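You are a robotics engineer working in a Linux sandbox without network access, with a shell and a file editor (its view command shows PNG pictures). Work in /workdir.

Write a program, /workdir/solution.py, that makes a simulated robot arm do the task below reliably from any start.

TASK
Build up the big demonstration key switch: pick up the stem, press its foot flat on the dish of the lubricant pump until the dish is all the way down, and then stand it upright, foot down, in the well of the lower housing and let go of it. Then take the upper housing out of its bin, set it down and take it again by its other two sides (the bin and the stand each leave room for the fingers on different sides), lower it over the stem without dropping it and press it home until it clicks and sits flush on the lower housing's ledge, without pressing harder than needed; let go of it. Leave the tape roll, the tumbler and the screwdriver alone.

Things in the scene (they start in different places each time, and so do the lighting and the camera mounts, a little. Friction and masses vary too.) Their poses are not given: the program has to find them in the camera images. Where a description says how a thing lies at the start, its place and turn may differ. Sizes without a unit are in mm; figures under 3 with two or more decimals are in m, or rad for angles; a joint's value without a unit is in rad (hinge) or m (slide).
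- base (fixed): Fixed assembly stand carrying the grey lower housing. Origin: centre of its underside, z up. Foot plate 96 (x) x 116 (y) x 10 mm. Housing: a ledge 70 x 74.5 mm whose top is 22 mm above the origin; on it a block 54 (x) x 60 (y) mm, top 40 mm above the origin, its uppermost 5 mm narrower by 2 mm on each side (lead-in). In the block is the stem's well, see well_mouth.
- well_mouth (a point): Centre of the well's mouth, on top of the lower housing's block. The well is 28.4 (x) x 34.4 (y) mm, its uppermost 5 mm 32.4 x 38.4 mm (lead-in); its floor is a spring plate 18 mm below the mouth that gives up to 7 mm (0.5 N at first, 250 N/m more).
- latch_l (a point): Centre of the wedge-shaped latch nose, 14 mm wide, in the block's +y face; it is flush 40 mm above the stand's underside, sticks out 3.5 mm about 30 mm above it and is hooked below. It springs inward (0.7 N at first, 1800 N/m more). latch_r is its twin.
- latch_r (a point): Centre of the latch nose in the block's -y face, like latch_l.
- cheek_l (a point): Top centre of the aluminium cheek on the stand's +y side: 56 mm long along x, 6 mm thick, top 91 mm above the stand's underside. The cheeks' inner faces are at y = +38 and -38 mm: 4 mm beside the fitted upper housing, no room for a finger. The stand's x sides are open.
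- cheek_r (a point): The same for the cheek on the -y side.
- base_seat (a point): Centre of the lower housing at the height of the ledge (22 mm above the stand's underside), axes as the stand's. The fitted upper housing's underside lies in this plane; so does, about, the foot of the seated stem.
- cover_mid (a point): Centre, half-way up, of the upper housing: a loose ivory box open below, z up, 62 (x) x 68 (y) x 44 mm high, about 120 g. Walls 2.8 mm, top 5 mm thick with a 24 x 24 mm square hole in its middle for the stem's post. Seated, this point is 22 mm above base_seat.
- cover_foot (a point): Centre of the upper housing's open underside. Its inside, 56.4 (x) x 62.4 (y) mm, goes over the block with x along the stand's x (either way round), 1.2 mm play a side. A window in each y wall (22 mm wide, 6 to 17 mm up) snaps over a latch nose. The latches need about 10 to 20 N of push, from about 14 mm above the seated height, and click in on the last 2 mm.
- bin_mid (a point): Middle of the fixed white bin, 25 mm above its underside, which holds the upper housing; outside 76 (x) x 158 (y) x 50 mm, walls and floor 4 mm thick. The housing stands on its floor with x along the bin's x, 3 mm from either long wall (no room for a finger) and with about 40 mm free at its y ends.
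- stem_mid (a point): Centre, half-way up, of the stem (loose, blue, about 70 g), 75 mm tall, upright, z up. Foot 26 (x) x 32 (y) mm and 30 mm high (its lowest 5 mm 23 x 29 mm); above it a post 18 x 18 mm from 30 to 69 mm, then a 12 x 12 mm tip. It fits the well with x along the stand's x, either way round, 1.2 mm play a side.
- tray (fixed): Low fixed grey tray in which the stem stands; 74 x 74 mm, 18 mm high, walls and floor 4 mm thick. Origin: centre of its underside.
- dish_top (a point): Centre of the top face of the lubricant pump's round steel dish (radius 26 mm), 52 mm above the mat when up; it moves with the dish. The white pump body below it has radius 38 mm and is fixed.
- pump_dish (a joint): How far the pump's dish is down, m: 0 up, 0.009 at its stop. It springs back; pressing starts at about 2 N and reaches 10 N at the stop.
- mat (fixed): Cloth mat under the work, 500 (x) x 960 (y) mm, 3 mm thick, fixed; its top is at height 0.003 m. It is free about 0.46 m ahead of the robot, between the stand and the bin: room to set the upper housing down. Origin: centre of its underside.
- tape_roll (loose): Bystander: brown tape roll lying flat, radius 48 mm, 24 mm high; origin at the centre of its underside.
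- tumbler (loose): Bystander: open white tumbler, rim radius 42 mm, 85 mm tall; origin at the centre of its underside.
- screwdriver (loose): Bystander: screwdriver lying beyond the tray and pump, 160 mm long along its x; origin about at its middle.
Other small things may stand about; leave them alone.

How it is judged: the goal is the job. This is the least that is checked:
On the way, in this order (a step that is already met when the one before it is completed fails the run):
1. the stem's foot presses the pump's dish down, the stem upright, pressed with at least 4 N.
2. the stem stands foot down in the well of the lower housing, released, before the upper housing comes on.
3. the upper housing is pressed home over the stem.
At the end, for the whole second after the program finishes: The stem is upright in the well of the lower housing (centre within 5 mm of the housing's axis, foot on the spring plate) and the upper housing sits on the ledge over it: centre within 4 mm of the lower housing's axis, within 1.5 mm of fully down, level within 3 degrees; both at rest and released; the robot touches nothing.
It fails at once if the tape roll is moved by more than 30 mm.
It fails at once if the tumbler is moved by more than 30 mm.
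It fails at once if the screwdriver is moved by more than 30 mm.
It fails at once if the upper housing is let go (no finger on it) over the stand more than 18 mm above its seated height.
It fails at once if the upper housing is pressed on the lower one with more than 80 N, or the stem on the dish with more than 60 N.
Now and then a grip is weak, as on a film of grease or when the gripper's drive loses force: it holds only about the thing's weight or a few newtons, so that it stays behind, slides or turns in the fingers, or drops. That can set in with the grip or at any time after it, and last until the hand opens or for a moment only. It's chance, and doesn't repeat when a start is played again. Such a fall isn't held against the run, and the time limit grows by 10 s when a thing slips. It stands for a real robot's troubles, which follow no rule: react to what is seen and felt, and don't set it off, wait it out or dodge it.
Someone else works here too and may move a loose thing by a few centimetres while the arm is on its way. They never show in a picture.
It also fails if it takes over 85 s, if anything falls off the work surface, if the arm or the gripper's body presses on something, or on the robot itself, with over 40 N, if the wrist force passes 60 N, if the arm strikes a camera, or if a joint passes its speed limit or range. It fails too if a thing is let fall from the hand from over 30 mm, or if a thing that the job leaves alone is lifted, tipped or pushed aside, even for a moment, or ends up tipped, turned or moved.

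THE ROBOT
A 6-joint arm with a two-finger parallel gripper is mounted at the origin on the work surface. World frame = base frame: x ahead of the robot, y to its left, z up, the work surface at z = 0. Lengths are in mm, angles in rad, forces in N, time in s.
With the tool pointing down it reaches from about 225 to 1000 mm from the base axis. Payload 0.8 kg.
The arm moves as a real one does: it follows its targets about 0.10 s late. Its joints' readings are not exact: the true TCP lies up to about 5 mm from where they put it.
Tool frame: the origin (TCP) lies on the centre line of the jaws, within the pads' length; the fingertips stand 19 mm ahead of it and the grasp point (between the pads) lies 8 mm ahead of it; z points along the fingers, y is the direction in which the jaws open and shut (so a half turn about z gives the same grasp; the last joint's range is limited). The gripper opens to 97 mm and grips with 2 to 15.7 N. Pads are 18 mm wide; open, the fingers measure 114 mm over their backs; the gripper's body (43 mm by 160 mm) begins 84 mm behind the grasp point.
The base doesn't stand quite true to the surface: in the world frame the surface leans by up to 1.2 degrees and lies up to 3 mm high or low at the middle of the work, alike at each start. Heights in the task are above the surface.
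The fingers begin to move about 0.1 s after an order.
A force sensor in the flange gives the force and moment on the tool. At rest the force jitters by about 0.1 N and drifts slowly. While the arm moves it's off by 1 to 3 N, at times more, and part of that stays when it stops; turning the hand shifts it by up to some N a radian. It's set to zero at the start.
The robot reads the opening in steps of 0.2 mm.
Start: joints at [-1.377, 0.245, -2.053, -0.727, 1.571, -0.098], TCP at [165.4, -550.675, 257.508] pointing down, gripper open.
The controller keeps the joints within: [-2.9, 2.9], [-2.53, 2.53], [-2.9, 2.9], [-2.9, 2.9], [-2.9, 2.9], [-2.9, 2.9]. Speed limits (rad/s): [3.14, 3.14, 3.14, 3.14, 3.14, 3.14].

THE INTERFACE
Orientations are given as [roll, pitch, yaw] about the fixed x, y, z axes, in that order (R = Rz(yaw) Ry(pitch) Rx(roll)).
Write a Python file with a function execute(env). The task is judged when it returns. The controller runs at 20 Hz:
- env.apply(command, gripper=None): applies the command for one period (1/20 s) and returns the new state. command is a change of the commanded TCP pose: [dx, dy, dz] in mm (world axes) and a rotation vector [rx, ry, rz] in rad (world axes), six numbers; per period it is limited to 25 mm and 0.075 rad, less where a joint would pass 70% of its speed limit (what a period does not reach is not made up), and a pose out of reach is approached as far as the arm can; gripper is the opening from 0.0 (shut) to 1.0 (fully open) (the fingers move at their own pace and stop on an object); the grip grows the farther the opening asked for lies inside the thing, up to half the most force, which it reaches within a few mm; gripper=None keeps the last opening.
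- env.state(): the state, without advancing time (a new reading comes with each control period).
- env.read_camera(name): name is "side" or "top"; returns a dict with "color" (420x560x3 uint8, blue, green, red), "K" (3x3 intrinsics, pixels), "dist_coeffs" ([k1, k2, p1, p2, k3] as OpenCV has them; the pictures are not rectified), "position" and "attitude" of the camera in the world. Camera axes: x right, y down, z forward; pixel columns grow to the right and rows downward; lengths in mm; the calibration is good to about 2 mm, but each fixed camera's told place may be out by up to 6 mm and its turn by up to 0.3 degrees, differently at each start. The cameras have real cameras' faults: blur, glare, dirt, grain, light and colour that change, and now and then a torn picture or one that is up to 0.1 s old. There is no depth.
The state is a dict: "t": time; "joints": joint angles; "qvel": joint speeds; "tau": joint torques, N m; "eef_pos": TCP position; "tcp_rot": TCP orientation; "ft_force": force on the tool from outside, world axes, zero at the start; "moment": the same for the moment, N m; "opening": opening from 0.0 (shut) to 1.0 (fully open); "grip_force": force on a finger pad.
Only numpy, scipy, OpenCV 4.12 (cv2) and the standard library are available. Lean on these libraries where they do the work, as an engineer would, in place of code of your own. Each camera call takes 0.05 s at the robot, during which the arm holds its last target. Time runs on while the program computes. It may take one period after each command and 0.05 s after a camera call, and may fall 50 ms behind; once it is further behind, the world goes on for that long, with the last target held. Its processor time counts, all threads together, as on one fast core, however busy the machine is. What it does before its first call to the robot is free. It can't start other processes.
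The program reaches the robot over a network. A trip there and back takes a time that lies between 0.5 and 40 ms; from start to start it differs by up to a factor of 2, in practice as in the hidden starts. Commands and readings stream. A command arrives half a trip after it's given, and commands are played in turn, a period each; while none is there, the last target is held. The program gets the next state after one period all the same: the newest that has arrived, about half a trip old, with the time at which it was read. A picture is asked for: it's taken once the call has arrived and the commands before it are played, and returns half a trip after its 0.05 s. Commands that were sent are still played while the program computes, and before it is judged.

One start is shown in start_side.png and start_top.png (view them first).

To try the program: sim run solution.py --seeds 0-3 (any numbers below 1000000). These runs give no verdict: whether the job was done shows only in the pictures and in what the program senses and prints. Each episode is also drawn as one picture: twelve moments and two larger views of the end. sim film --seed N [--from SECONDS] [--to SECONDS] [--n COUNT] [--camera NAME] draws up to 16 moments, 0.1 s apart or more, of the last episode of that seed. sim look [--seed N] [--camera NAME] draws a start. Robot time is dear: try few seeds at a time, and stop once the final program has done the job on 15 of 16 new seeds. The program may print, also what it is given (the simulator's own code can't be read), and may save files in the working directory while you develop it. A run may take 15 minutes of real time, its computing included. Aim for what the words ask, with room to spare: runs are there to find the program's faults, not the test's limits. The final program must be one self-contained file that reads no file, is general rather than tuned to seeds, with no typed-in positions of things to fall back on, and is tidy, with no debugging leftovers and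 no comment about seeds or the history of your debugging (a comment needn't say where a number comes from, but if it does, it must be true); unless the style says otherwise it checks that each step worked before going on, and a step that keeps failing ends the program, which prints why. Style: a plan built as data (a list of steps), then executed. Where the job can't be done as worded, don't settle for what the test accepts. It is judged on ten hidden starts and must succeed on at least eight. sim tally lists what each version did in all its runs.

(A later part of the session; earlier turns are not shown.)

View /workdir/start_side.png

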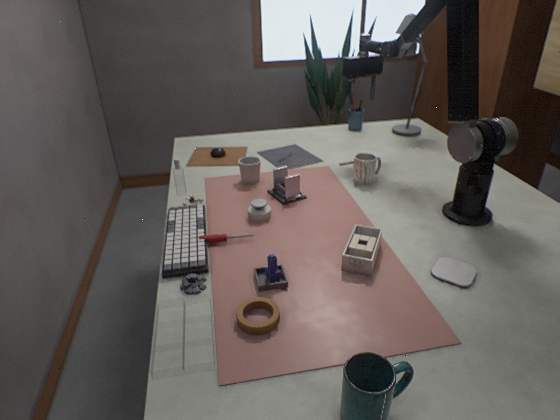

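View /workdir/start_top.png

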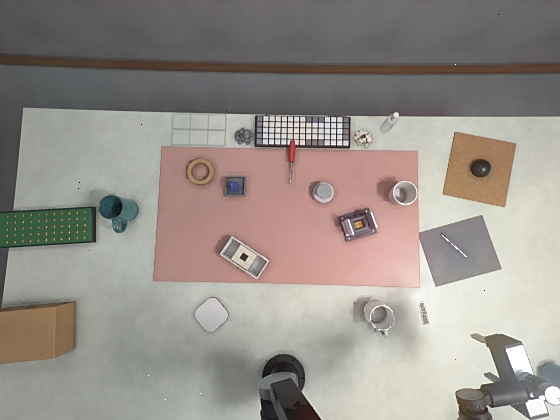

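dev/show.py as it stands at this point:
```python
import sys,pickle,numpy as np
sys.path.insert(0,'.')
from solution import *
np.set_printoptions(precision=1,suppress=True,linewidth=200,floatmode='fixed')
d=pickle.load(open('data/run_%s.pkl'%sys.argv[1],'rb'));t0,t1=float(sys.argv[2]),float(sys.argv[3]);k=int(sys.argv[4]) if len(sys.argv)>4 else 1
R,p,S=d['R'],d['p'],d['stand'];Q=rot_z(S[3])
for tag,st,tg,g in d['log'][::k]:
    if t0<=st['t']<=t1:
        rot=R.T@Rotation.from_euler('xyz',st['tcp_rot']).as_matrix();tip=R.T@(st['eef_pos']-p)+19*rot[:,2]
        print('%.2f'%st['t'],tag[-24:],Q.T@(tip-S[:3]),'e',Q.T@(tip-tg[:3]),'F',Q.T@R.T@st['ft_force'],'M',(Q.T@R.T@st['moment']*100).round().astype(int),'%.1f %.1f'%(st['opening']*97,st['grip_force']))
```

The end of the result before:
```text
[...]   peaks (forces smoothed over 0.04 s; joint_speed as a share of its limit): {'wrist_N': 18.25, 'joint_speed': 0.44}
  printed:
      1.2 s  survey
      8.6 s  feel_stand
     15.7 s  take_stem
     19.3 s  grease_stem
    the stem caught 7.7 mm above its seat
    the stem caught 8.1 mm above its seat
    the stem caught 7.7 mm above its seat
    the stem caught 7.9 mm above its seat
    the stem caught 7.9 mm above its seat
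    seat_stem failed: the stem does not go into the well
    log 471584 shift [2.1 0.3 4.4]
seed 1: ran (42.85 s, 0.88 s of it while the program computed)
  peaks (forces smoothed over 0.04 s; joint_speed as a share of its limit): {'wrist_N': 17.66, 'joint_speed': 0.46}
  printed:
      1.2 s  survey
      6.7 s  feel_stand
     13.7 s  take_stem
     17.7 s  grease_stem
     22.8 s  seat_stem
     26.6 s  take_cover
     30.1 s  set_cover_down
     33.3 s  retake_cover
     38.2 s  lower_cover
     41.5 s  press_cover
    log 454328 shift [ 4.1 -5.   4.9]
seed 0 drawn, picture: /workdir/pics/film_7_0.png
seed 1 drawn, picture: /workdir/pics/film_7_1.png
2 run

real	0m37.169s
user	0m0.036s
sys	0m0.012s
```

```bash
cd /workdir; python3 dev/show.py 471584 9.5 24.5 2; echo; python3 dev/show.py 454328 36 41
```

View /workdir/pics/film_7_1.png

```text
9.56 hover_over/travel/follow [  86.2 -139.3  114.0] e [-14.5  32.4  -0.6] F [ -3.2 -18.3  -0.6] M [-64  13  18] 64.1 0.0
9.66 hover_over/travel/follow [ 102.9 -174.7  114.3] e [-12.9  28.9  -0.6] F [ -2.4 -19.1   0.9] M [-65  12  18] 64.1 0.0
9.76 hover_over/travel/follow [ 117.0 -204.8  114.5] e [-7.2 16.5 -0.5] F [ -3.6 -18.3   0.1] M [-67  12  17] 64.1 0.0
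9.91 each_down/rise_to/follow [ 126.5 -224.8  114.7] e [0.6 0.0 1.7] F [ -5.1 -18.2   0.1] M [-65  15  17] 64.1 0.0
10.01 each_down/rise_to/follow [ 127.5 -225.0  115.1] e [ 1.6 -0.1 11.7] F [ -5.7 -18.0  -0.1] M [-63  16  17] 64.1 0.0
10.11 each_down/rise_to/follow [ 128.3 -224.6  108.3] e [ 2.4  0.2 16.5] F [ -4.6 -17.9   0.6] M [-60  17  16] 64.1 0.0
10.21 each_down/rise_to/follow [ 127.0 -225.5   94.5] e [ 1.1 -0.6  8.5] F [ -6.1 -17.8  -0.8] M [-62  17  18] 64.1 0.0
10.31 m/reach_down/lower/creep [ 126.0 -226.1   86.0] e [ 0.2 -1.2  2.3] F [ -4.7 -18.3  -0.2] M [-60  16  17] 64.1 0.0
10.41 m/reach_down/lower/creep [ 126.5 -225.8   83.5] e [ 0.6 -1.0  2.2] F [ -5.5 -17.6   0.2] M [-59  16  17] 64.1 0.0
10.51 m/reach_down/lower/creep [ 126.8 -225.7   81.6] e [ 0.9 -0.9  2.7] F [ -5.0 -17.7   0.3] M [-60  16  17] 64.1 0.0
10.61 m/reach_down/lower/creep [ 126.8 -225.8   79.2] e [ 0.9 -1.0  2.6] F [ -4.5 -18.1   0.2] M [-60  15  17] 64.1 0.0
10.71 m/reach_down/lower/creep [ 126.6 -225.6   76.6] e [ 0.7 -0.8  2.4] F [ -4.6 -18.1   0.7] M [-61  16  17] 64.1 0.0
10.81 m/reach_down/lower/creep [ 126.2 -225.2   74.0] e [ 0.3 -0.4  1.0] F [ -5.0 -18.4   0.4] M [-61  16  17] 64.1 0.0
10.91 each_down/rise_to/follow [ 125.9 -225.1   72.7] e [ 0.0 -0.2  1.5] F [ -4.6 -17.6   0.2] M [-60  17  17] 64.1 0.0
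11.01 each_down/rise_to/follow [ 126.5 -224.5   70.8] e [0.6 0.3 8.3] F [ -4.7 -17.9   0.3] M [-61  15  17] 64.1 0.0
11.11 each_down/rise_to/follow [ 126.7 -224.3   62.0] e [ 0.9  0.5 13.5] F [ -4.5 -18.8  -0.1] M [-61  15  17] 64.1 0.0
11.21 each_down/rise_to/follow [ 125.8 -224.8   47.6] e [-0.1 -0.0  7.9] F [ -5.8 -17.0  -1.0] M [-60  15  17] 64.1 0.0
11.31 m/reach_down/lower/creep [ 124.8 -225.4   37.7] e [-1.1 -0.6  0.9] F [ -4.8 -18.3  -0.4] M [-60  16  17] 64.1 0.0
11.41 m/reach_down/lower/creep [ 125.2 -225.2   35.1] e [-0.6 -0.4  0.6] F [ -4.5 -18.1  -0.4] M [-60  16  17] 64.1 0.0
11.51 m/reach_down/lower/creep [ 125.7 -224.9   34.0] e [-0.1 -0.1  1.9] F [ -4.9 -17.7  -0.6] M [-61  16  18] 64.1 0.0
11.61 m/reach_down/lower/creep [ 125.9 -224.8   32.1] e [0.1 0.1 2.4] F [ -5.3 -18.1   0.3] M [-60  17  17] 64.1 0.0
11.71 m/reach_down/lower/creep [ 126.0 -224.7   29.7] e [0.1 0.1 2.4] F [ -4.6 -17.8   0.4] M [-59  14  17] 64.1 0.0
11.81 m/reach_down/lower/creep [ 126.0 -224.7   27.3] e [0.2 0.1 2.3] F [ -4.8 -17.9   0.0] M [-60  15  17] 64.1 0.0
11.91 m/reach_down/lower/creep [ 125.9 -224.8   25.1] e [0.0 0.0 0.1] F [ -4.2 -17.6   0.2] M [-60  14  17] 64.1 0.0
12.01 e_stem/grip/set_gap/wait [ 125.9 -224.8   24.8] e [ 0.1  0.0 -0.2] F [ -4.3 -17.8  -0.3] M [-59  14  16] 64.1 0.0
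12.11 take_stem/grip/set_gap [ 126.0 -224.8   24.8] e [ 0.1  0.0 -0.2] F [ -4.3 -17.6  -0.1] M [-60  14  17] 54.9 0.0
12.21 take_stem/grip/set_gap [ 126.0 -224.8   24.8] e [ 0.1  0.0 -0.2] F [ -4.7 -17.7   0.0] M [-60  14  17] 40.7 0.0
12.31 take_stem/grip/set_gap [ 126.0 -224.8   24.8] e [ 0.1  0.0 -0.2] F [ -5.0 -17.5   0.1] M [-56  18  17] 32.0 7.8
12.41 take_stem/grip [ 126.0 -224.8   24.8] e [ 0.1  0.0 -0.2] F [ -5.1 -17.6   0.1] M [-60  17  17] 32.0 7.8
12.51 take_stem/set_gap/wait [ 126.0 -224.8   24.8] e [ 0.1  0.0 -0.2] F [ -4.7 -17.3  -0.1] M [-59  13  17] 32.2 2.0
12.61 take_stem/set_gap [ 126.0 -224.8   24.8] e [ 0.1  0.0 -0.2] F [ -4.8 -17.5  -0.1] M [-59  15  17] 41.3 0.0
12.71 take_stem/set_gap [ 126.0 -224.8   24.8] e [ 0.1  0.0 -0.2] F [ -4.7 -17.4  -0.1] M [-60  15  17] 47.2 0.0
12.81 take_stem/follow [ 126.0 -224.8   24.8] e [ 0.1  0.0 -0.6] F [ -5.0 -16.8  -0.0] M [-59  15  17] 48.0 0.0
12.91 take_stem/follow [ 126.0 -224.8   24.8] e [ 0.1  0.0 -1.5] F [ -5.2 -17.7  -0.2] M [-59  18  17] 48.0 0.0
13.01 take_stem/follow [ 126.0 -224.8   24.8] e [ 0.1  0.0 -2.8] F [ -5.0 -17.1   0.3] M [-54  19  16] 48.0 0.0
13.11 take_stem/follow [ 125.7 -224.9   24.6] e [-0.2 -0.1 -4.3] F [ -7.0 -14.7  -0.2] M [-52  22  15] 48.0 0.0
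13.21 take_stem/follow [ 125.2 -225.2   24.4] e [-0.7 -0.4 -5.8] F [ -6.6 -14.3  -0.0] M [-48  23  13] 48.0 0.0
13.31 take_stem/follow [ 125.1 -225.2   25.4] e [-0.8 -0.4 -6.1] F [ -7.6 -12.5  -0.5] M [-42  26  12] 48.0 0.0
13.41 take_stem/follow [ 125.2 -225.3   26.7] e [-0.8 -0.5 -6.1] F [ -7.8 -10.3  -0.3] M [-36  28  11] 48.0 0.0
13.51 take_stem/follow [ 125.1 -225.4   28.0] e [-0.8 -0.6 -6.1] F [-8.5 -8.8 -0.4] M [-31  26   9] 48.0 0.0
13.61 take_stem/follow [ 125.1 -225.5   29.2] e [-0.8 -0.7 -6.2] F [-8.0 -7.9 -1.0] M [-28  25   7] 48.0 0.0
13.71 take_stem/follow [ 125.0 -225.6   30.5] e [-0.9 -0.8 -6.3] F [-7.6 -7.0 -0.8] M [-23  23   5] 48.0 0.0
13.81 take_stem/follow [ 124.9 -225.6   31.7] e [-1.0 -0.9 -6.3] F [-7.4 -6.5  0.1] M [-18  23   5] 48.0 0.0
13.91 take_stem/follow [ 124.8 -225.7   32.9] e [-1.1 -0.9 -6.3] F [-5.8 -5.2 -0.2] M [-15  19   3] 48.0 0.0
14.01 take_stem/follow [ 124.8 -225.8   34.0] e [-1.2 -1.0 -5.9] F [-5.1 -3.3  0.1] M [-10  15   2] 48.0 0.0
14.11 e_stem/grip/set_gap/wait [ 124.7 -225.8   34.6] e [-1.2 -1.0 -5.4] F [-4.8 -2.5  0.2] M [-9 15  2] 48.0 0.0
14.21 e_stem/grip/set_gap/wait [ 124.7 -225.9   35.1] e [-1.3 -1.1 -4.9] F [-4.4 -2.4 -0.3] M [-8 16  2] 44.7 0.0
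14.31 take_stem/grip/set_gap [ 124.7 -225.5   36.5] e [-1.2 -0.7 -3.5] F [-4.9 -2.4 -0.3] M [-8 16  2] 31.9 0.0
14.41 take_stem/grip/set_gap [ 124.9 -225.2   37.9] e [-1.1 -0.4 -2.1] F [-3.9 -2.6 -0.8] M [-5 11  2] 18.0 7.5
14.51 take_stem/grip [ 125.0 -225.1   38.6] e [-1.0 -0.3 -1.4] F [-4.5 -2.6 -0.6] M [-9 14  2] 18.0 7.8
14.61 take_stem/set_gap/wait [ 125.0 -225.0   39.1] e [-0.9 -0.3 -0.9] F [-4.4 -3.0 -1.1] M [-9 14  2] 18.0 7.8
14.71 take_stem/set_gap [ 125.2 -225.0   39.4] e [-0.8 -0.2 -0.6] F [-4.5 -2.6 -0.8] M [-9 16  2] 19.8 0.0
14.81 take_stem/lower/creep [ 125.2 -225.0   39.5] e [-0.8 -0.2  0.7] F [-4.3 -2.4 -0.7] M [-9 15  2] 20.0 0.0
14.91 take_stem/lower/creep [ 125.2 -225.0   39.5] e [-0.8 -0.2  1.8] F [-4.6 -2.6 -0.8] M [-9 15  2] 20.0 0.0
15.01 take_stem/lower/creep [ 125.7 -224.8   39.9] e [-0.3  0.0  3.4] F [-5.1 -3.0 -0.7] M [-10  17   2] 20.0 0.1
15.11 take_stem/lower/creep [ 126.2 -224.5   40.0] e [0.3 0.3 4.7] F [-5.0 -2.9  0.1] M [-14  18   1] 20.0 0.1
15.21 take_stem/lower/creep [ 126.1 -224.5   38.0] e [0.2 0.2 3.8] F [-4.7 -3.3  0.3] M [-14  15   2] 20.0 0.1
15.31 take_stem/lower/creep [ 125.8 -224.7   35.5] e [-0.1  0.1  2.5] F [-4.6 -3.0 -0.4] M [-12  14   2] 20.0 0.1
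15.41 take_stem/lower/creep [ 125.8 -224.9   33.5] e [-0.2 -0.1  1.7] F [-6.4 -4.7  5.1] M [-44  52   1] 20.0 3.3
15.51 e_stem/grip/set_gap/wait [ 126.2 -224.7   33.4] e [ 0.2  0.1 -0.1] F [-7.0 -4.2  7.1] M [-40  60   2] 20.0 4.6
15.61 e_stem/grip/set_gap/wait [ 126.5 -224.7   33.6] e [0.5 0.0 0.1] F [-4.9 -3.9 10.5] M [-30  24   0] 18.0 17.8
15.71 take_stem/grip [ 126.5 -224.7   33.6] e [0.6 0.1 0.1] F [-6.1 -4.0  9.0] M [-47  47   0] 18.0 17.6
15.81 rease_stem/travel/follow [ 126.6 -224.7   33.7] e [ 0.6  0.1 -6.3] F [-5.1 -4.2  9.6] M [-41  26   3] 18.0 10.2
15.91 rease_stem/travel/follow [ 123.9 -225.9   35.7] e [ -2.0  -1.1 -19.3] F [-4.8 -1.2 -2.8] M [-6 18  2] 18.0 7.9
16.01 rease_stem/travel/follow [ 122.6 -226.5   50.0] e [ -3.4  -1.7 -26.6] F [-5.5 -2.5 -0.4] M [-7 16  2] 18.0 7.8
16.11 rease_stem/travel/follow [ 123.4 -225.8   71.4] e [ -2.5  -1.0 -20.2] F [-4.4 -2.6  0.3] M [-8 16  2] 18.0 7.9
16.21 rease_stem/travel/follow [ 123.8 -225.4   88.2] e [  2.5   9.2 -10.0] F [-4.8 -3.0 -2.1] M [-7 22  2] 18.0 7.9
16.31 rease_stem/travel/follow [ 121.8 -232.9   97.9] e [11.4 24.6 -0.2] F [-3.6 -2.2 -0.2] M [ 1 12  2] 18.0 7.9
16.41 rease_stem/travel/follow [ 110.3 -256.8   98.2] e [15.3 33.4  0.1] F [-4.5 -2.9 -0.0] M [ 0 11  2] 18.0 7.9
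16.51 rease_stem/travel/follow [  94.9 -287.8   97.3] e [10.8 25.3 -0.8] F [-4.9 -2.0 -0.2] M [-13  17   2] 18.0 7.8
16.61 rease_stem/travel/follow [  84.2 -310.0   97.1] e [ 4.8 13.0  1.4] F [-4.7 -3.3 -1.0] M [-15  18   3] 18.0 7.8
16.71 rease_stem/travel/follow [  80.2 -319.4   95.4] e [0.8 3.6 2.1] F [-5.2 -2.2 -1.4] M [-11  18   2] 18.0 7.8
16.81 grease_stem/upward_force [  80.8 -320.6   95.7] e [1.3 2.4 3.6] F [-4.5 -2.1 -1.1] M [-8 14  2] 18.0 7.8
16.91 grease_stem/upward_force [  81.0 -320.9   95.8] e [1.6 2.1 3.7] F [-3.9 -2.3 -0.8] M [-8 14  2] 18.0 7.8
17.01 grease_stem/lower/creep [  80.6 -321.6   94.6] e [1.2 1.4 4.2] F [-3.8 -2.9 -0.4] M [-10  14   2] 18.0 7.8
17.11 grease_stem/lower/creep [  80.1 -322.1   91.9] e [0.7 0.8 3.2] F [-4.7 -2.2  0.4] M [-8 14  2] 18.0 7.9
17.21 grease_stem/lower/creep [  79.8 -322.6   89.1] e [0.3 0.4 2.3] F [-4.4 -2.4 -1.2] M [-7 16  2] 18.0 7.9
17.31 grease_stem/lower/creep [  79.6 -322.8   86.9] e [0.2 0.2 1.8] F [-5.0 -2.8 -0.9] M [-8 15  3] 18.0 7.8
17.41 grease_stem/lower/creep [  79.5 -322.9   85.0] e [0.1 0.1 1.6] F [-4.1 -2.8 -1.1] M [-9 13  1] 18.0 7.9
17.51 grease_stem/lower/creep [  79.5 -323.0   83.2] e [0.1 0.0 1.6] F [-4.2 -3.3 -1.4] M [-12  14   2] 18.0 7.9
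17.61 grease_stem/lower/creep [  79.5 -323.0   81.5] e [0.1 0.0 1.5] F [-5.2 -2.1 -1.4] M [-9 17  2] 18.0 7.9
17.71 grease_stem/lower/creep [  79.8 -323.0   80.0] e [ 0.4 -0.1  1.8] F [-6.1 -3.4  1.6] M [-19  30   2] 18.0 8.5
17.81 grease_stem/lower/creep [  79.9 -323.1   78.4] e [ 0.5 -0.1  2.0] F [-6.1 -3.3  3.2] M [-29  38   3] 18.0 9.2
17.91 grease_stem/lower/creep [  80.0 -323.1   76.8] e [ 0.6 -0.1  2.1] F [-6.1 -3.6  4.2] M [-38  42   2] 18.0 9.5
18.01 grease_stem/lower/creep [  80.1 -323.1   75.2] e [ 0.6 -0.1 -0.8] F [-5.8 -4.2  6.0] M [-43  38   2] 18.0 9.3
18.11 grease_stem [  80.1 -323.1   75.1] e [ 0.6 -0.1 -0.2] F [-5.4 -4.0  6.4] M [-43  37   2] 18.0 9.0
18.21 grease_stem [  80.1 -323.1   75.1] e [ 0.6 -0.1  0.5] F [-5.7 -4.1  6.1] M [-42  36   3] 18.0 9.0
18.31 grease_stem [  80.2 -323.1   75.2] e [ 0.7 -0.1  1.3] F [-5.7 -4.7  6.5] M [-50  45   2] 18.0 9.0
18.41 grease_stem [  80.4 -323.1   74.7] e [ 1.0 -0.2  1.5] F [-6.0 -5.1  6.8] M [-59  48   2] 18.0 9.1
18.51 grease_stem [  80.6 -323.1   74.1] e [ 1.2 -0.1  1.6] F [-6.2 -5.1  7.5] M [-59  48   1] 18.0 9.1
18.61 grease_stem [  80.8 -323.1   73.5] e [ 1.3 -0.1  1.8] F [-6.4 -5.4  7.6] M [-64  50   2] 18.0 9.1
18.71 grease_stem [  81.0 -323.1   73.0] e [ 1.5 -0.1  1.9] F [-6.7 -5.4  8.1] M [-71  55   2] 18.0 9.1
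18.81 grease_stem [  81.1 -323.1   72.4] e [ 1.6 -0.2  2.0] F [-6.3 -5.1  8.6] M [-72  47   3] 18.0 9.1
18.91 grease_stem [  81.2 -323.2   71.9] e [ 1.8 -0.2  2.2] F [-6.2 -6.4 11.5] M [-86  60   1] 18.0 10.2
19.01 grease_stem [  81.8 -323.3   71.9] e [ 2.4 -0.3  2.9] F [-7.1 -7.6 13.7] M [-102   67    2] 18.0 10.0
19.11 grease_stem/wait [  82.2 -323.3   71.8] e [ 2.8 -0.4  2.8] F [-8.1 -7.0 17.2] M [-94  94   2] 18.0 17.3
19.21 grease_stem/wait [  82.2 -323.3   71.8] e [ 2.8 -0.4  2.8] F [-8.4 -6.9 16.7] M [-96  99   3] 18.0 17.2
19.31 grease_stem/wait [  82.2 -323.3   71.8] e [ 2.8 -0.4  2.8] F [-8.3 -6.8 16.8] M [-96  99   3] 18.0 17.2
19.41 seat_stem/travel/follow [  82.2 -323.3   71.8] e [ 2.8 -0.4 -3.6] F [-8.2 -6.7 17.4] M [-93  91   3] 18.0 17.3
19.51 seat_stem/travel/follow [  79.7 -323.9   73.8] e [  0.2  -0.9 -16.3] F [-1.1 -1.5  6.1] M [ 21 -55   1] 18.0 14.9
19.61 seat_stem/travel/follow [  74.6 -325.7   84.2] e [ -4.8  -2.7 -27.2] F [-4.8 -1.4 -3.1] M [-7 17  2] 18.0 13.5
19.71 seat_stem/travel/follow [  73.1 -326.1  103.1] e [ -6.4  -3.1 -27.3] F [-4.8 -3.0 -1.3] M [-8 15  3] 18.0 13.5
19.81 seat_stem/travel/follow [  74.5 -325.4  122.4] e [ -4.4  -4.7 -18.6] F [-4.5 -3.0 -1.1] M [-10  14   2] 18.0 13.5
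19.91 seat_stem/travel/follow [  75.3 -323.5  133.5] e [ -0.7 -14.4  -9.6] F [-4.4 -4.4 -0.3] M [-16  12   2] 18.0 13.5
20.01 seat_stem/travel/follow [  73.5 -312.2  137.2] e [  2.6 -23.9  -5.9] F [-5.0 -4.1 -2.0] M [-18  15   3] 18.0 13.5
20.11 seat_stem/travel/follow [  69.2 -292.1  140.1] e [  3.9 -26.8  -3.0] F [-3.8 -5.7 -0.6] M [-17  19   4] 18.0 13.5
20.21 seat_stem/travel/follow [  63.9 -269.0  140.9] e [  4.3 -26.9  -2.2] F [-7.7 -6.7  0.2] M [-20  22   5] 18.0 13.5
20.31 seat_stem/travel/follow [  58.3 -245.9  140.8] e [  4.4 -26.9  -2.3] F [-7.2 -6.1 -1.8] M [-25  23   6] 18.0 13.5
20.41 seat_stem/travel/follow [  52.9 -222.8  140.7] e [  4.6 -26.9  -2.4] F [-8.1 -7.9 -1.3] M [-29  25   7] 18.0 13.5
20.51 seat_stem/travel/follow [  47.4 -199.7  140.7] e [  4.9 -26.9  -2.4] F [ -8.6 -11.0  -1.3] M [-33  25   9] 18.0 13.5
20.61 seat_stem/travel/follow [  42.0 -176.7  140.7] e [  5.2 -27.0  -2.5] F [ -6.5 -10.6  -2.0] M [-38  25  10] 18.0 13.5
20.71 seat_stem/travel/follow [  36.6 -153.6  140.6] e [  5.4 -27.0  -2.5] F [ -7.0 -12.9  -2.9] M [-42  25  12] 18.0 13.5
20.81 seat_stem/travel/follow [  31.2 -130.6  140.6] e [  5.7 -27.1  -2.5] F [ -8.2 -15.8  -0.3] M [-50  25  14] 18.0 13.5
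20.91 seat_stem/travel/follow [  25.8 -107.5  140.5] e [  6.0 -27.1  -2.6] F [ -6.0 -16.4  -2.3] M [-53  21  15] 18.0 13.5
21.01 seat_stem/travel/follow [ 20.4 -84.4 140.5] e [  6.2 -27.2  -2.6] F [ -7.2 -17.1  -1.4] M [-56  19  17] 18.0 13.5
21.11 seat_stem/travel/follow [ 15.0 -61.3 140.4] e [  6.5 -27.2  -2.7] F [ -3.0 -16.7   0.5] M [-61  16  18] 18.0 13.5
21.21 seat_stem/travel/follow [  9.6 -38.3 140.4] e [  6.2 -24.9  -2.7] F [ -2.4 -19.3   0.8] M [-61  12  18] 18.0 13.5
21.31 seat_stem/travel/follow [  5.1 -18.5 140.3] e [  4.5 -16.7  -0.7] F [ -3.8 -19.2  -1.2] M [-61  11  20] 18.0 13.5
21.41 seat_stem/travel/follow [  2.4  -7.3 137.4] e [ 2.4 -7.8  6.9] F [ -3.0 -17.7   0.5] M [-59   6  19] 18.0 13.5
21.51 seat_stem/travel/follow [  2.2  -3.2 127.7] e [ 2.2 -3.7 16.1] F [ -3.1 -19.8  -0.9] M [-67   8  20] 18.0 13.5
21.61 seat_stem/travel/follow [  4.3   0.1 112.2] e [ 4.3 -0.4 19.5] F [ -2.5 -19.0  -0.5] M [-66   5  20] 18.0 13.5
21.71 seat_stem/travel/follow [ 3.8 -0.6 93.1] e [ 3.8 -1.1 10.9] F [ -2.4 -20.4  -1.8] M [-67   7  19] 18.0 13.5
21.81 seat_stem/settle [ 2.7 -1.1 81.7] e [ 2.7 -1.6  1.6] F [ -1.7 -19.5  -1.4] M [-67   5  19] 18.0 13.5
21.91 seat_stem/settle [ 1.8 -0.5 79.7] e [ 1.8 -1.0 -0.4] F [ -1.9 -20.4   0.3] M [-70   7  20] 18.0 13.5
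22.01 seat_stem/settle [ 1.2  0.2 79.8] e [ 1.2 -0.3 -0.3] F [ -2.3 -19.8  -0.4] M [-68   7  20] 18.0 13.5
22.11 seat_stem/settle [ 0.7  0.6 79.8] e [ 0.7  0.1 -0.3] F [ -2.0 -20.1  -0.6] M [-68   6  20] 18.0 13.5
22.21 seat_stem/settle [ 0.4  0.8 79.8] e [ 0.4  0.3 -0.3] F [ -1.8 -20.0  -0.9] M [-68   5  20] 18.0 13.5
22.31 seat_stem/upward_force [ 0.0  0.5 79.4] e [ 0.0 -0.0 -0.7] F [ -1.9 -19.8  -0.7] M [-67   6  20] 18.0 13.5
22.41 seat_stem/upward_force [-0.2  0.3 79.3] e [-0.2 -0.2 -0.8] F [ -1.8 -19.6  -0.6] M [-67   5  20] 18.0 13.5
22.51 seat_stem/creep [-0.0  0.5 79.4] e [-0.0  0.0  1.5] F [ -2.1 -19.6  -0.4] M [-67   6  19] 18.0 13.5
22.61 seat_stem/creep [ 0.5  1.2 79.9] e [0.5 0.7 4.2] F [ -2.5 -20.4  -0.3] M [-67   5  19] 18.0 13.5
22.71 seat_stem/creep [ 0.4  1.0 77.8] e [0.4 0.5 4.3] F [ -1.4 -19.6  -0.7] M [-68   4  19] 18.0 13.5
22.81 seat_stem/creep [ 0.0  0.6 74.5] e [0.0 0.1 3.1] F [ -2.5 -19.5  -0.6] M [-65   7  20] 18.0 13.5
22.91 seat_stem/creep [-0.0  0.5 71.6] e [-0.0  0.0  2.5] F [ -2.4 -19.8   0.1] M [-68   6  19] 18.0 13.5
23.01 seat_stem/creep [-0.0  0.6 69.1] e [-0.0  0.1  2.2] F [ -2.7 -20.2  -0.1] M [-69   7  20] 18.0 13.5
23.11 seat_stem/creep [-0.0  0.6 66.8] e [-0.0  0.1  2.0] F [ -2.2 -20.3  -0.4] M [-69   5  20] 18.0 13.5
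23.21 seat_stem/creep [-0.0  0.6 64.5] e [-0.0  0.1  2.0] F [ -2.8 -19.6  -0.4] M [-67   9  19] 18.0 13.5
23.31 seat_stem/creep [-0.0  0.6 62.3] e [-0.0  0.1  1.9] F [ -2.4 -19.6  -0.6] M [-66   6  19] 18.0 13.5
23.41 seat_stem/creep [-0.0  0.6 60.1] e [-0.0  0.1  1.9] F [ -2.1 -20.0  -0.5] M [-67   6  19] 18.0 13.5
23.51 seat_stem/creep [ 0.2  1.2 58.9] e [ 0.2  0.7 -0.4] F [ -3.8 -19.6   5.8] M [-81  37  17] 18.0 11.1
23.61 seat_stem/rise_to/follow [ 0.2  1.2 58.9] e [ 0.2  0.7 -4.7] F [ -2.9 -19.9   5.5] M [-78  23  17] 18.0 11.1
23.71 seat_stem/rise_to/follow [-0.7  0.1 59.2] e [ -0.7  -0.4 -10.1] F [ -0.8 -18.9   0.3] M [-31 -35  23] 18.0 9.7
23.81 seat_stem/rise_to/follow [-1.8 -1.0 63.1] e [ -1.8  -1.5 -10.5] F [ -0.5 -17.7  -1.9] M [-31 -17  23] 18.0 8.5
23.91 seat_stem/follow [-1.9 -1.0 68.5] e [-2.6 -1.5 -5.1] F [ -1.7 -19.9  -0.8] M [-66   6  20] 18.0 8.4
24.01 seat_stem/follow [-1.9 -1.0 70.2] e [-3.2 -1.5 -3.4] F [ -2.4 -20.2  -1.1] M [-68   5  20] 18.0 8.4
24.11 seat_stem/settle [-2.0 -1.0 70.4] e [-3.6 -1.5 -3.2] F [ -2.1 -19.6  -1.4] M [-68   5  20] 18.0 8.4
24.21 seat_stem/settle [-1.1  0.1 71.5] e [-2.7 -0.5 -2.1] F [ -1.8 -20.0  -0.9] M [-67   4  20] 18.0 8.4
24.31 seat_stem/settle [-0.5  0.8 72.5] e [-2.1  0.3 -1.1] F [ -1.7 -20.5  -0.9] M [-69   5  20] 18.0 8.4
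24.41 seat_stem/settle [-0.2  1.1 73.0] e [-1.8  0.6 -0.6] F [ -2.0 -20.3  -0.5] M [-69   5  20] 18.0 8.4

36.00 lower_cover/lower/creep [ 0.2 -0.6 96.9] e [ 0.2 -0.5  5.0] F [ 0.6  0.5 -1.0] M [-1 -1  1] 62.4 7.8
36.05 lower_cover/lower/creep [ 0.1 -0.5 94.1] e [ 0.1 -0.4  5.0] F [ 1.4  0.5 -1.2] M [-1 -2  3] 62.4 7.8
36.10 lower_cover/lower/creep [ 0.1 -0.4 91.3] e [ 0.1 -0.3  4.9] F [ 1.0  0.6 -1.7] M [ 0 -2  2] 62.4 7.8
36.15 lower_cover/lower/creep [ 0.1 -0.4 88.6] e [ 0.1 -0.3  4.9] F [ 1.1  0.8 -1.8] M [-1 -2  1] 62.4 7.8
36.20 lower_cover/lower/creep [ 0.1 -0.3 85.8] e [ 0.1 -0.2  4.9] F [ 1.0  1.0 -1.5] M [ 0 -1  1] 62.4 7.8
36.25 lower_cover/lower/creep [ 0.1 -0.3 83.0] e [ 0.1 -0.2  4.8] F [ 0.9  0.9 -1.3] M [-1 -1  1] 62.4 7.8
36.30 lower_cover/lower/creep [ 0.1 -0.2 80.3] e [ 0.1 -0.1  4.8] F [ 1.2  0.5 -1.3] M [ 0 -1  1] 62.4 7.8
36.35 lower_cover/lower/creep [ 0.1 -0.2 77.5] e [ 0.1 -0.1  4.8] F [ 1.8 -0.2 -1.1] M [-1 -2  3] 62.4 7.8
36.40 lower_cover/lower/creep [ 0.1 -0.2 74.8] e [ 0.1 -0.1  4.8] F [ 1.3 -0.5 -0.9] M [-1 -2  3] 62.4 7.8
36.45 lower_cover/lower/creep [ 0.1 -0.2 72.0] e [ 0.1 -0.1  4.8] F [ 1.0  0.4 -0.5] M [-1 -2  2] 62.4 7.8
36.50 lower_cover/lower/creep [ 0.0 -0.1 69.3] e [ 0.0 -0.0  2.1] F [ 1.8  0.2 -1.9] M [-1 -2  3] 62.4 7.8
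36.55 lower_cover/lower/creep [-0.1  0.2 67.2] e [-0.1  0.3 -0.0] F [ 1.7  0.8 -2.2] M [ 0 -2  3] 62.4 7.8
36.60 lower_cover/lower/creep [-0.2  0.4 66.4] e [-0.2  0.5 -0.2] F [ 1.4  0.1 -1.4] M [ 0 -1  3] 62.4 7.8
36.65 lower_cover/lower/creep [-0.1  0.1 66.4] e [-0.1  0.2  0.3] F [ 1.6  0.3 -1.2] M [-1 -2  3] 62.4 7.8
36.70 lower_cover/lower/creep [ 0.0 -0.1 66.4] e [0.0 0.0 0.9] F [ 1.3  0.1 -0.6] M [-1 -2  2] 62.4 7.8
36.75 lower_cover/lower/creep [ 0.1 -0.3 66.1] e [ 0.1 -0.1  1.2] F [ 1.5  0.2 -0.8] M [-1 -1  2] 62.4 7.8
36.80 lower_cover/lower/creep [ 0.1 -0.4 65.7] e [ 0.1 -0.2  1.4] F [ 1.1  0.4 -1.6] M [ 0 -1  2] 62.4 7.8
36.85 lower_cover/lower/creep [ 0.2 -0.4 65.1] e [ 0.2 -0.3  1.4] F [ 1.3  0.3 -1.3] M [-1 -1  1] 62.4 7.8
36.90 lower_cover/lower/creep [ 0.2 -0.5 64.5] e [ 0.2 -0.4  1.4] F [ 0.7  0.1 -1.1] M [-1 -1  1] 62.4 7.8
36.95 lower_cover/lower/creep [ 0.2 -0.6 63.9] e [ 0.2 -0.5  1.4] F [ 1.2 -0.1 -0.8] M [-2 -1  2] 62.4 7.8
37.00 lower_cover/lower/creep [ 0.2 -0.4 63.2] e [ 0.2 -0.3  1.3] F [ 1.1 -0.1 -0.7] M [-2 -2  2] 62.4 7.8
37.05 lower_cover/lower/creep [ 0.0 -0.1 62.4] e [0.0 0.0 1.1] F [ 1.0  0.1 -0.8] M [-1 -2  2] 62.4 7.8
37.10 lower_cover/lower/creep [-0.0  0.1 61.7] e [-0.0  0.2  1.0] F [ 1.4  0.6 -1.0] M [-1 -1  1] 62.4 7.8
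37.15 lower_cover/lower/creep [-0.0  0.1 61.1] e [-0.0  0.2  1.0] F [ 1.8  0.4 -1.5] M [-1 -2  2] 62.4 7.8
37.20 lower_cover/lower/creep [ 0.0  0.0 60.6] e [0.0 0.1 1.0] F [ 1.9  0.3 -1.7] M [ 0 -2  2] 62.4 7.8
37.25 lower_cover/lower/creep [-0.1 -0.1 60.0] e [-0.1  0.0  1.0] F [ 1.4  0.5 -1.3] M [ 0 -2  2] 62.4 7.8
37.30 lower_cover/lower/creep [-0.2 -0.2 59.4] e [-0.2 -0.1  1.0] F [ 1.8  0.3 -1.4] M [-1 -1  2] 62.4 7.8
37.35 lower_cover/lower/creep [-0.3 -0.3 58.8] e [-0.3 -0.2  1.0] F [ 1.8  0.5 -1.3] M [ 0 -2  3] 62.4 7.8
37.40 lower_cover/lower/creep [-0.3 -0.3 58.3] e [-0.3 -0.2  1.0] F [ 2.2  0.8 -1.3] M [ 0 -2  3] 62.4 7.8
37.45 lower_cover/lower/creep [-0.3 -0.3 57.7] e [-0.3 -0.2  1.0] F [ 1.8  0.5 -0.2] M [4 0 4] 62.4 7.8
37.50 lower_cover/lower/creep [-0.2 -0.5 57.3] e [-0.2 -0.4  1.2] F [1.9 1.1 0.4] M [8 2 4] 62.4 7.8
37.55 lower_cover/lower/creep [-0.2 -0.6 56.8] e [-0.2 -0.4  1.3] F [1.5 1.0 0.7] M [12  0  3] 62.4 7.8
37.60 lower_cover/lower/creep [-0.2 -0.6 56.3] e [-0.2 -0.5  1.4] F [1.5 1.4 1.4] M [16  2  2] 62.4 7.8
37.65 lower_cover/lower/creep [-0.1 -0.7 55.8] e [-0.1 -0.6  1.5] F [1.6 1.1 1.6] M [20  1  3] 62.4 7.8
37.70 lower_cover/lower/creep [-0.1 -0.8 55.3] e [-0.1 -0.7  1.6] F [1.3 1.4 2.4] M [18  1  4] 62.4 7.8
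37.75 lower_cover/lower/creep [-0.0 -0.9 54.8] e [-0.0 -0.8  1.7] F [1.5 1.2 2.5] M [20  2  3] 62.4 7.8
37.80 lower_cover/lower/creep [ 0.0 -1.0 54.3] e [ 0.0 -0.9  1.8] F [1.4 1.5 3.5] M [19  3  4] 62.4 7.8
37.85 lower_cover/lower/creep [ 0.1 -1.1 53.8] e [ 0.1 -1.0  1.8] F [1.1 1.4 3.9] M [17  0  2] 62.4 7.8
37.90 lower_cover/lower/creep [ 0.1 -1.2 53.3] e [ 0.1 -1.1  1.9] F [1.4 1.8 4.6] M [20  2  4] 62.4 7.8
37.95 lower_cover/lower/creep [ 0.1 -1.3 52.7] e [ 0.1 -1.2  2.0] F [1.1 2.0 5.2] M [18  3  3] 62.4 7.8
38.00 lower_cover/lower/creep [ 0.2 -1.3 52.2] e [ 0.2 -1.2 -0.5] F [1.8 1.3 5.3] M [16 -5  3] 62.4 7.8
38.05 lower_cover/set_gap/wait [ 0.1 -1.1 52.1] e [ 0.1 -1.0 -0.7] F [2.9 0.8 3.9] M [  5 -24   2] 62.4 7.8
38.10 lower_cover/set_gap/wait [ 0.1 -1.0 52.0] e [ 0.1 -0.9 -0.7] F [3.1 0.3 4.3] M [ -1 -32   2] 62.4 7.8
38.15 lower_cover/set_gap/wait [-0.3 -0.2 51.4] e [-0.3 -0.1 -1.3] F [1.8 1.3 0.4] M [ 0 -2  2] 65.4 0.0
38.20 lower_cover/set_gap [-0.6  0.5 51.0] e [-0.6  0.6 -1.8] F [ 2.2  0.4 -0.2] M [ 1 -3  2] 69.6 0.0
38.25 lower_cover/set_gap [-0.7  0.8 50.8] e [-0.7  0.9 -1.9] F [2.1 0.0 0.0] M [ 0 -2  3] 71.2 0.0
38.30 press_cover/follow [-0.8  0.8 50.8] e [-0.8  0.9 -3.6] F [ 1.9 -0.0  0.0] M [-1 -3  3] 71.8 0.0
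38.35 press_cover/follow [-1.0  1.3 50.4] e [-1.0  1.4 -7.3] F [ 2.2 -0.7  0.3] M [-2 -3  3] 72.0 0.0
38.40 press_cover/follow [-1.3  2.2 50.9] e [ -1.3   2.2 -11.8] F [ 1.3 -0.2 -1.0] M [-1 -1  3] 72.0 0.0
38.45 press_cover/follow [-1.6  2.8 53.7] e [ -1.6   2.9 -15.7] F [ 2.1  1.7 -0.9] M [ 0 -2  2] 72.0 0.0
38.50 press_cover/follow [-1.9  3.4 58.9] e [ -1.9   3.5 -17.2] F [ 2.1  0.2 -1.0] M [ 0 -2  2] 72.0 0.0
38.55 press_cover/follow [-2.1  3.9 65.5] e [ -2.1   3.9 -15.5] F [ 3.4  0.9 -1.9] M [ 1 -3  3] 72.0 0.0
38.60 press_cover/follow [-2.3  4.2 72.1] e [ -2.3   4.2 -12.2] F [ 1.7  0.3 -1.0] M [ 2 -2  2] 72.0 0.0
38.65 press_cover/follow [-2.0  3.6 78.1] e [-2.0  3.6 -7.9] F [ 2.6  1.4 -0.2] M [ 0 -2  3] 72.0 0.0
38.70 press_cover/set_gap/wait [-1.6  2.5 82.5] e [-1.6  2.5 -3.5] F [1.2 0.6 0.7] M [ 0 -2  1] 72.0 0.0
38.75 press_cover/set_gap/wait [-1.2  1.5 85.0] e [-1.2  1.5 -1.0] F [1.8 0.4 0.3] M [ 0 -2  3] 72.0 0.0
38.80 press_cover/set_gap/wait [-1.0  1.1 85.6] e [-1.0  1.1 -0.4] F [1.7 0.2 0.3] M [-1 -2  2] 68.7 0.0
38.85 press_cover/set_gap [-0.9  0.9 85.6] e [-0.9  0.9 -0.4] F [ 1.7  0.2 -0.3] M [ 0 -2  2] 62.7 0.0
38.90 press_cover/set_gap [-0.9  0.8 85.7] e [-0.9  0.8 -0.3] F [ 1.3  0.6 -0.8] M [ 1 -2  2] 55.8 0.0
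38.95 press_cover/set_gap [-0.8  0.6 85.9] e [-0.8  0.6 -0.1] F [ 1.5  0.7 -0.3] M [ 0 -2  2] 48.5 0.0
39.00 press_cover/set_gap [-0.7  0.4 86.0] e [-0.7  0.4 -0.0] F [ 1.6  0.7 -0.1] M [ 0 -2  2] 41.4 0.0
39.05 press_cover/set_gap [-0.6  0.2 86.1] e [-0.6  0.2  0.1] F [ 1.5  0.6 -0.6] M [ 0 -1  2] 38.0 0.0
39.10 press_cover/upward_force [-0.6  0.1 86.2] e [-0.6  0.1  0.2] F [1.7 0.9 0.4] M [ 0 -2  2] 36.6 0.0
39.15 press_cover/upward_force [-0.5 -0.1 86.2] e [-0.5 -0.1  0.2] F [1.6 0.8 0.1] M [-1 -2  2] 36.3 0.0
39.20 press_cover/upward_force [-0.5 -0.1 86.3] e [-0.5 -0.1  0.3] F [ 1.3  0.9 -0.0] M [ 0 -1  2] 36.1 0.0
39.25 press_cover/lower/creep [-0.5 -0.2 86.3] e [-0.5 -0.2  0.9] F [ 1.7  0.8 -0.1] M [ 0 -1  3] 36.1 0.0
39.30 press_cover/lower/creep [-0.5 -0.2 86.3] e [-0.5 -0.2  1.5] F [1.4 0.9 0.2] M [-1 -2  2] 36.1 0.0
39.35 press_cover/lower/creep [-0.5 -0.2 86.3] e [-0.5 -0.2  2.1] F [ 1.6  0.9 -0.0] M [ 0 -2  2] 36.1 0.0
39.40 press_cover/lower/creep [-0.5 -0.2 86.3] e [-0.5 -0.2  2.7] F [ 1.3  1.2 -0.3] M [ 1 -1  2] 36.1 0.0
39.45 press_cover/lower/creep [-0.3 -0.7 86.7] e [-0.3 -0.7  3.7] F [ 0.9  1.7 -0.1] M [ 1 -1  1] 36.1 0.0
39.50 press_cover/lower/creep [-0.1 -1.0 86.4] e [-0.1 -1.0  4.0] F [ 1.1  1.0 -0.1] M [ 1 -2  2] 36.1 0.0
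39.55 press_cover/lower/creep [-0.1 -1.1 85.6] e [-0.1 -1.1  3.8] F [1.4 0.8 0.5] M [ 0 -1  2] 36.1 0.0
39.60 press_cover/lower/creep [-0.1 -1.1 84.6] e [-0.1 -1.1  3.4] F [ 1.5  0.4 -0.1] M [ 0 -2  2] 36.1 0.0
39.65 press_cover/lower/creep [-0.1 -1.2 83.6] e [-0.1 -1.2  3.0] F [ 2.0  0.6 -0.1] M [-1 -1  2] 36.1 0.0
39.70 press_cover/lower/creep [-0.0 -1.2 82.6] e [-0.0 -1.2  2.6] F [1.4 1.0 0.2] M [ 0 -1  1] 36.1 0.0
39.75 press_cover/lower/creep [ 0.0 -1.3 81.8] e [ 0.0 -1.3  2.4] F [1.5 0.7 0.0] M [ 0 -1  2] 36.1 0.0
39.80 press_cover/lower/creep [ 0.0 -1.3 81.0] e [ 0.0 -1.3  2.2] F [1.6 1.2 0.1] M [ 0 -2  3] 36.1 0.0
39.85 press_cover/lower/creep [ 0.1 -1.4 80.3] e [ 0.1 -1.4  2.1] F [ 0.8  0.8 -0.2] M [ 1 -1  1] 36.1 0.0
39.90 press_cover/lower/creep [ 0.1 -1.5 79.6] e [ 0.1 -1.5  2.0] F [0.5 0.6 0.0] M [-1 -1  0] 36.1 0.0
39.95 press_cover/lower/creep [ 0.2 -1.6 79.0] e [ 0.2 -1.6  2.0] F [ 1.1 -0.0  0.1] M [-1 -1  2] 36.1 0.0
40.00 press_cover/lower/creep [ 0.2 -1.8 78.4] e [ 0.2 -1.8  2.0] F [ 1.2  0.6 -0.3] M [ 0 -2  2] 36.1 0.0
40.05 press_cover/lower/creep [ 0.3 -1.9 77.9] e [ 0.3 -1.9  2.1] F [1.2 0.1 0.2] M [ 0 -2  2] 36.1 0.0
40.10 press_cover/lower/creep [ 0.3 -2.0 77.3] e [ 0.3 -2.0  2.1] F [1.0 0.3 0.3] M [-1 -1  1] 36.1 0.0
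40.15 press_cover/lower/creep [ 0.4 -2.1 76.8] e [ 0.4 -2.1  2.2] F [1.5 1.0 0.3] M [-1 -1  3] 36.1 0.0
40.20 press_cover/lower/creep [ 0.4 -2.2 76.2] e [ 0.4 -2.2  2.2] F [1.4 1.0 0.3] M [-1 -1  1] 36.1 0.0
40.25 press_cover/lower/creep [ 0.4 -2.1 75.6] e [ 0.4 -2.1  2.2] F [1.8 1.0 0.8] M [-1 -1  2] 36.1 0.0
40.30 press_cover/lower/creep [ 0.5 -1.8 74.8] e [ 0.5 -1.8  2.0] F [2.4 0.3 1.5] M [ -3 -21   0] 36.1 0.9
40.35 press_cover/lower/creep [ 0.5 -2.1 74.7] e [ 0.5 -2.1  2.5] F [0.5 1.0 5.6] M [13 14  3] 36.1 2.6
40.40 press_cover/lower/creep [ 0.6 -2.3 74.4] e [ 0.6 -2.3  2.8] F [0.5 1.2 6.3] M [15 16  3] 36.1 2.8
40.45 press_cover/lower/creep [ 0.6 -2.2 73.8] e [ 0.6 -2.2  2.8] F [ 1.4 -0.0  4.0] M [-12  -6   4] 36.1 1.8
40.50 press_cover/lower/creep [ 0.5 -1.9 73.0] e [ 0.5 -1.9  2.6] F [ 2.0 -0.2  4.4] M [-10 -13   4] 36.1 2.1
40.55 press_cover/lower/creep [ 0.3 -1.2 71.8] e [ 0.3 -1.2  2.0] F [2.4 0.1 2.4] M [  1 -26   4] 36.1 1.2
40.60 press_cover/lower/creep [ 0.2 -0.6 70.7] e [ 0.2 -0.6  1.5] F [2.2 0.1 2.7] M [-7 -6  4] 36.1 1.3
40.65 press_cover/lower/creep [ 0.1 -0.2 69.8] e [ 0.1 -0.2  1.2] F [1.6 0.0 3.0] M [-7 -5  4] 36.1 1.3
40.70 press_cover/lower/creep [ 0.1 -0.1 69.1] e [ 0.1 -0.1  1.1] F [1.4 0.0 2.6] M [-5 -3  3] 36.1 1.3
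40.75 press_cover/lower/creep [ 0.1  0.1 68.3] e [0.1 0.1 0.9] F [1.6 0.2 0.2] M [-2 -2  2] 36.1 0.0
40.80 press_cover/lower/creep [-0.2  0.7 67.2] e [-0.2  0.7  0.4] F [ 1.9  0.7 -0.1] M [ 0 -2  2] 36.1 0.0
40.85 press_cover/lower/creep [-0.2  0.9 66.4] e [-0.2  0.9  0.2] F [1.0 1.3 2.2] M [ 8 -1  3] 36.1 1.4
40.90 press_cover/lower/creep [-0.0  0.6 66.3] e [-0.0  0.6  0.7] F [0.5 4.4 7.9] M [70 10 11] 36.1 3.8
40.95 press_cover/lower/creep [ 0.1  0.5 66.2] e [0.1 0.5 1.2] F [-1.7  8.4 14.4] M [161  28  20] 35.9 6.9
41.00 press_cover/lower/creep [ 0.1  0.5 66.2] e [ 0.1  0.5 -0.0] F [-1.4  9.1 16.1] M [167  31  20] 35.9 7.9
```

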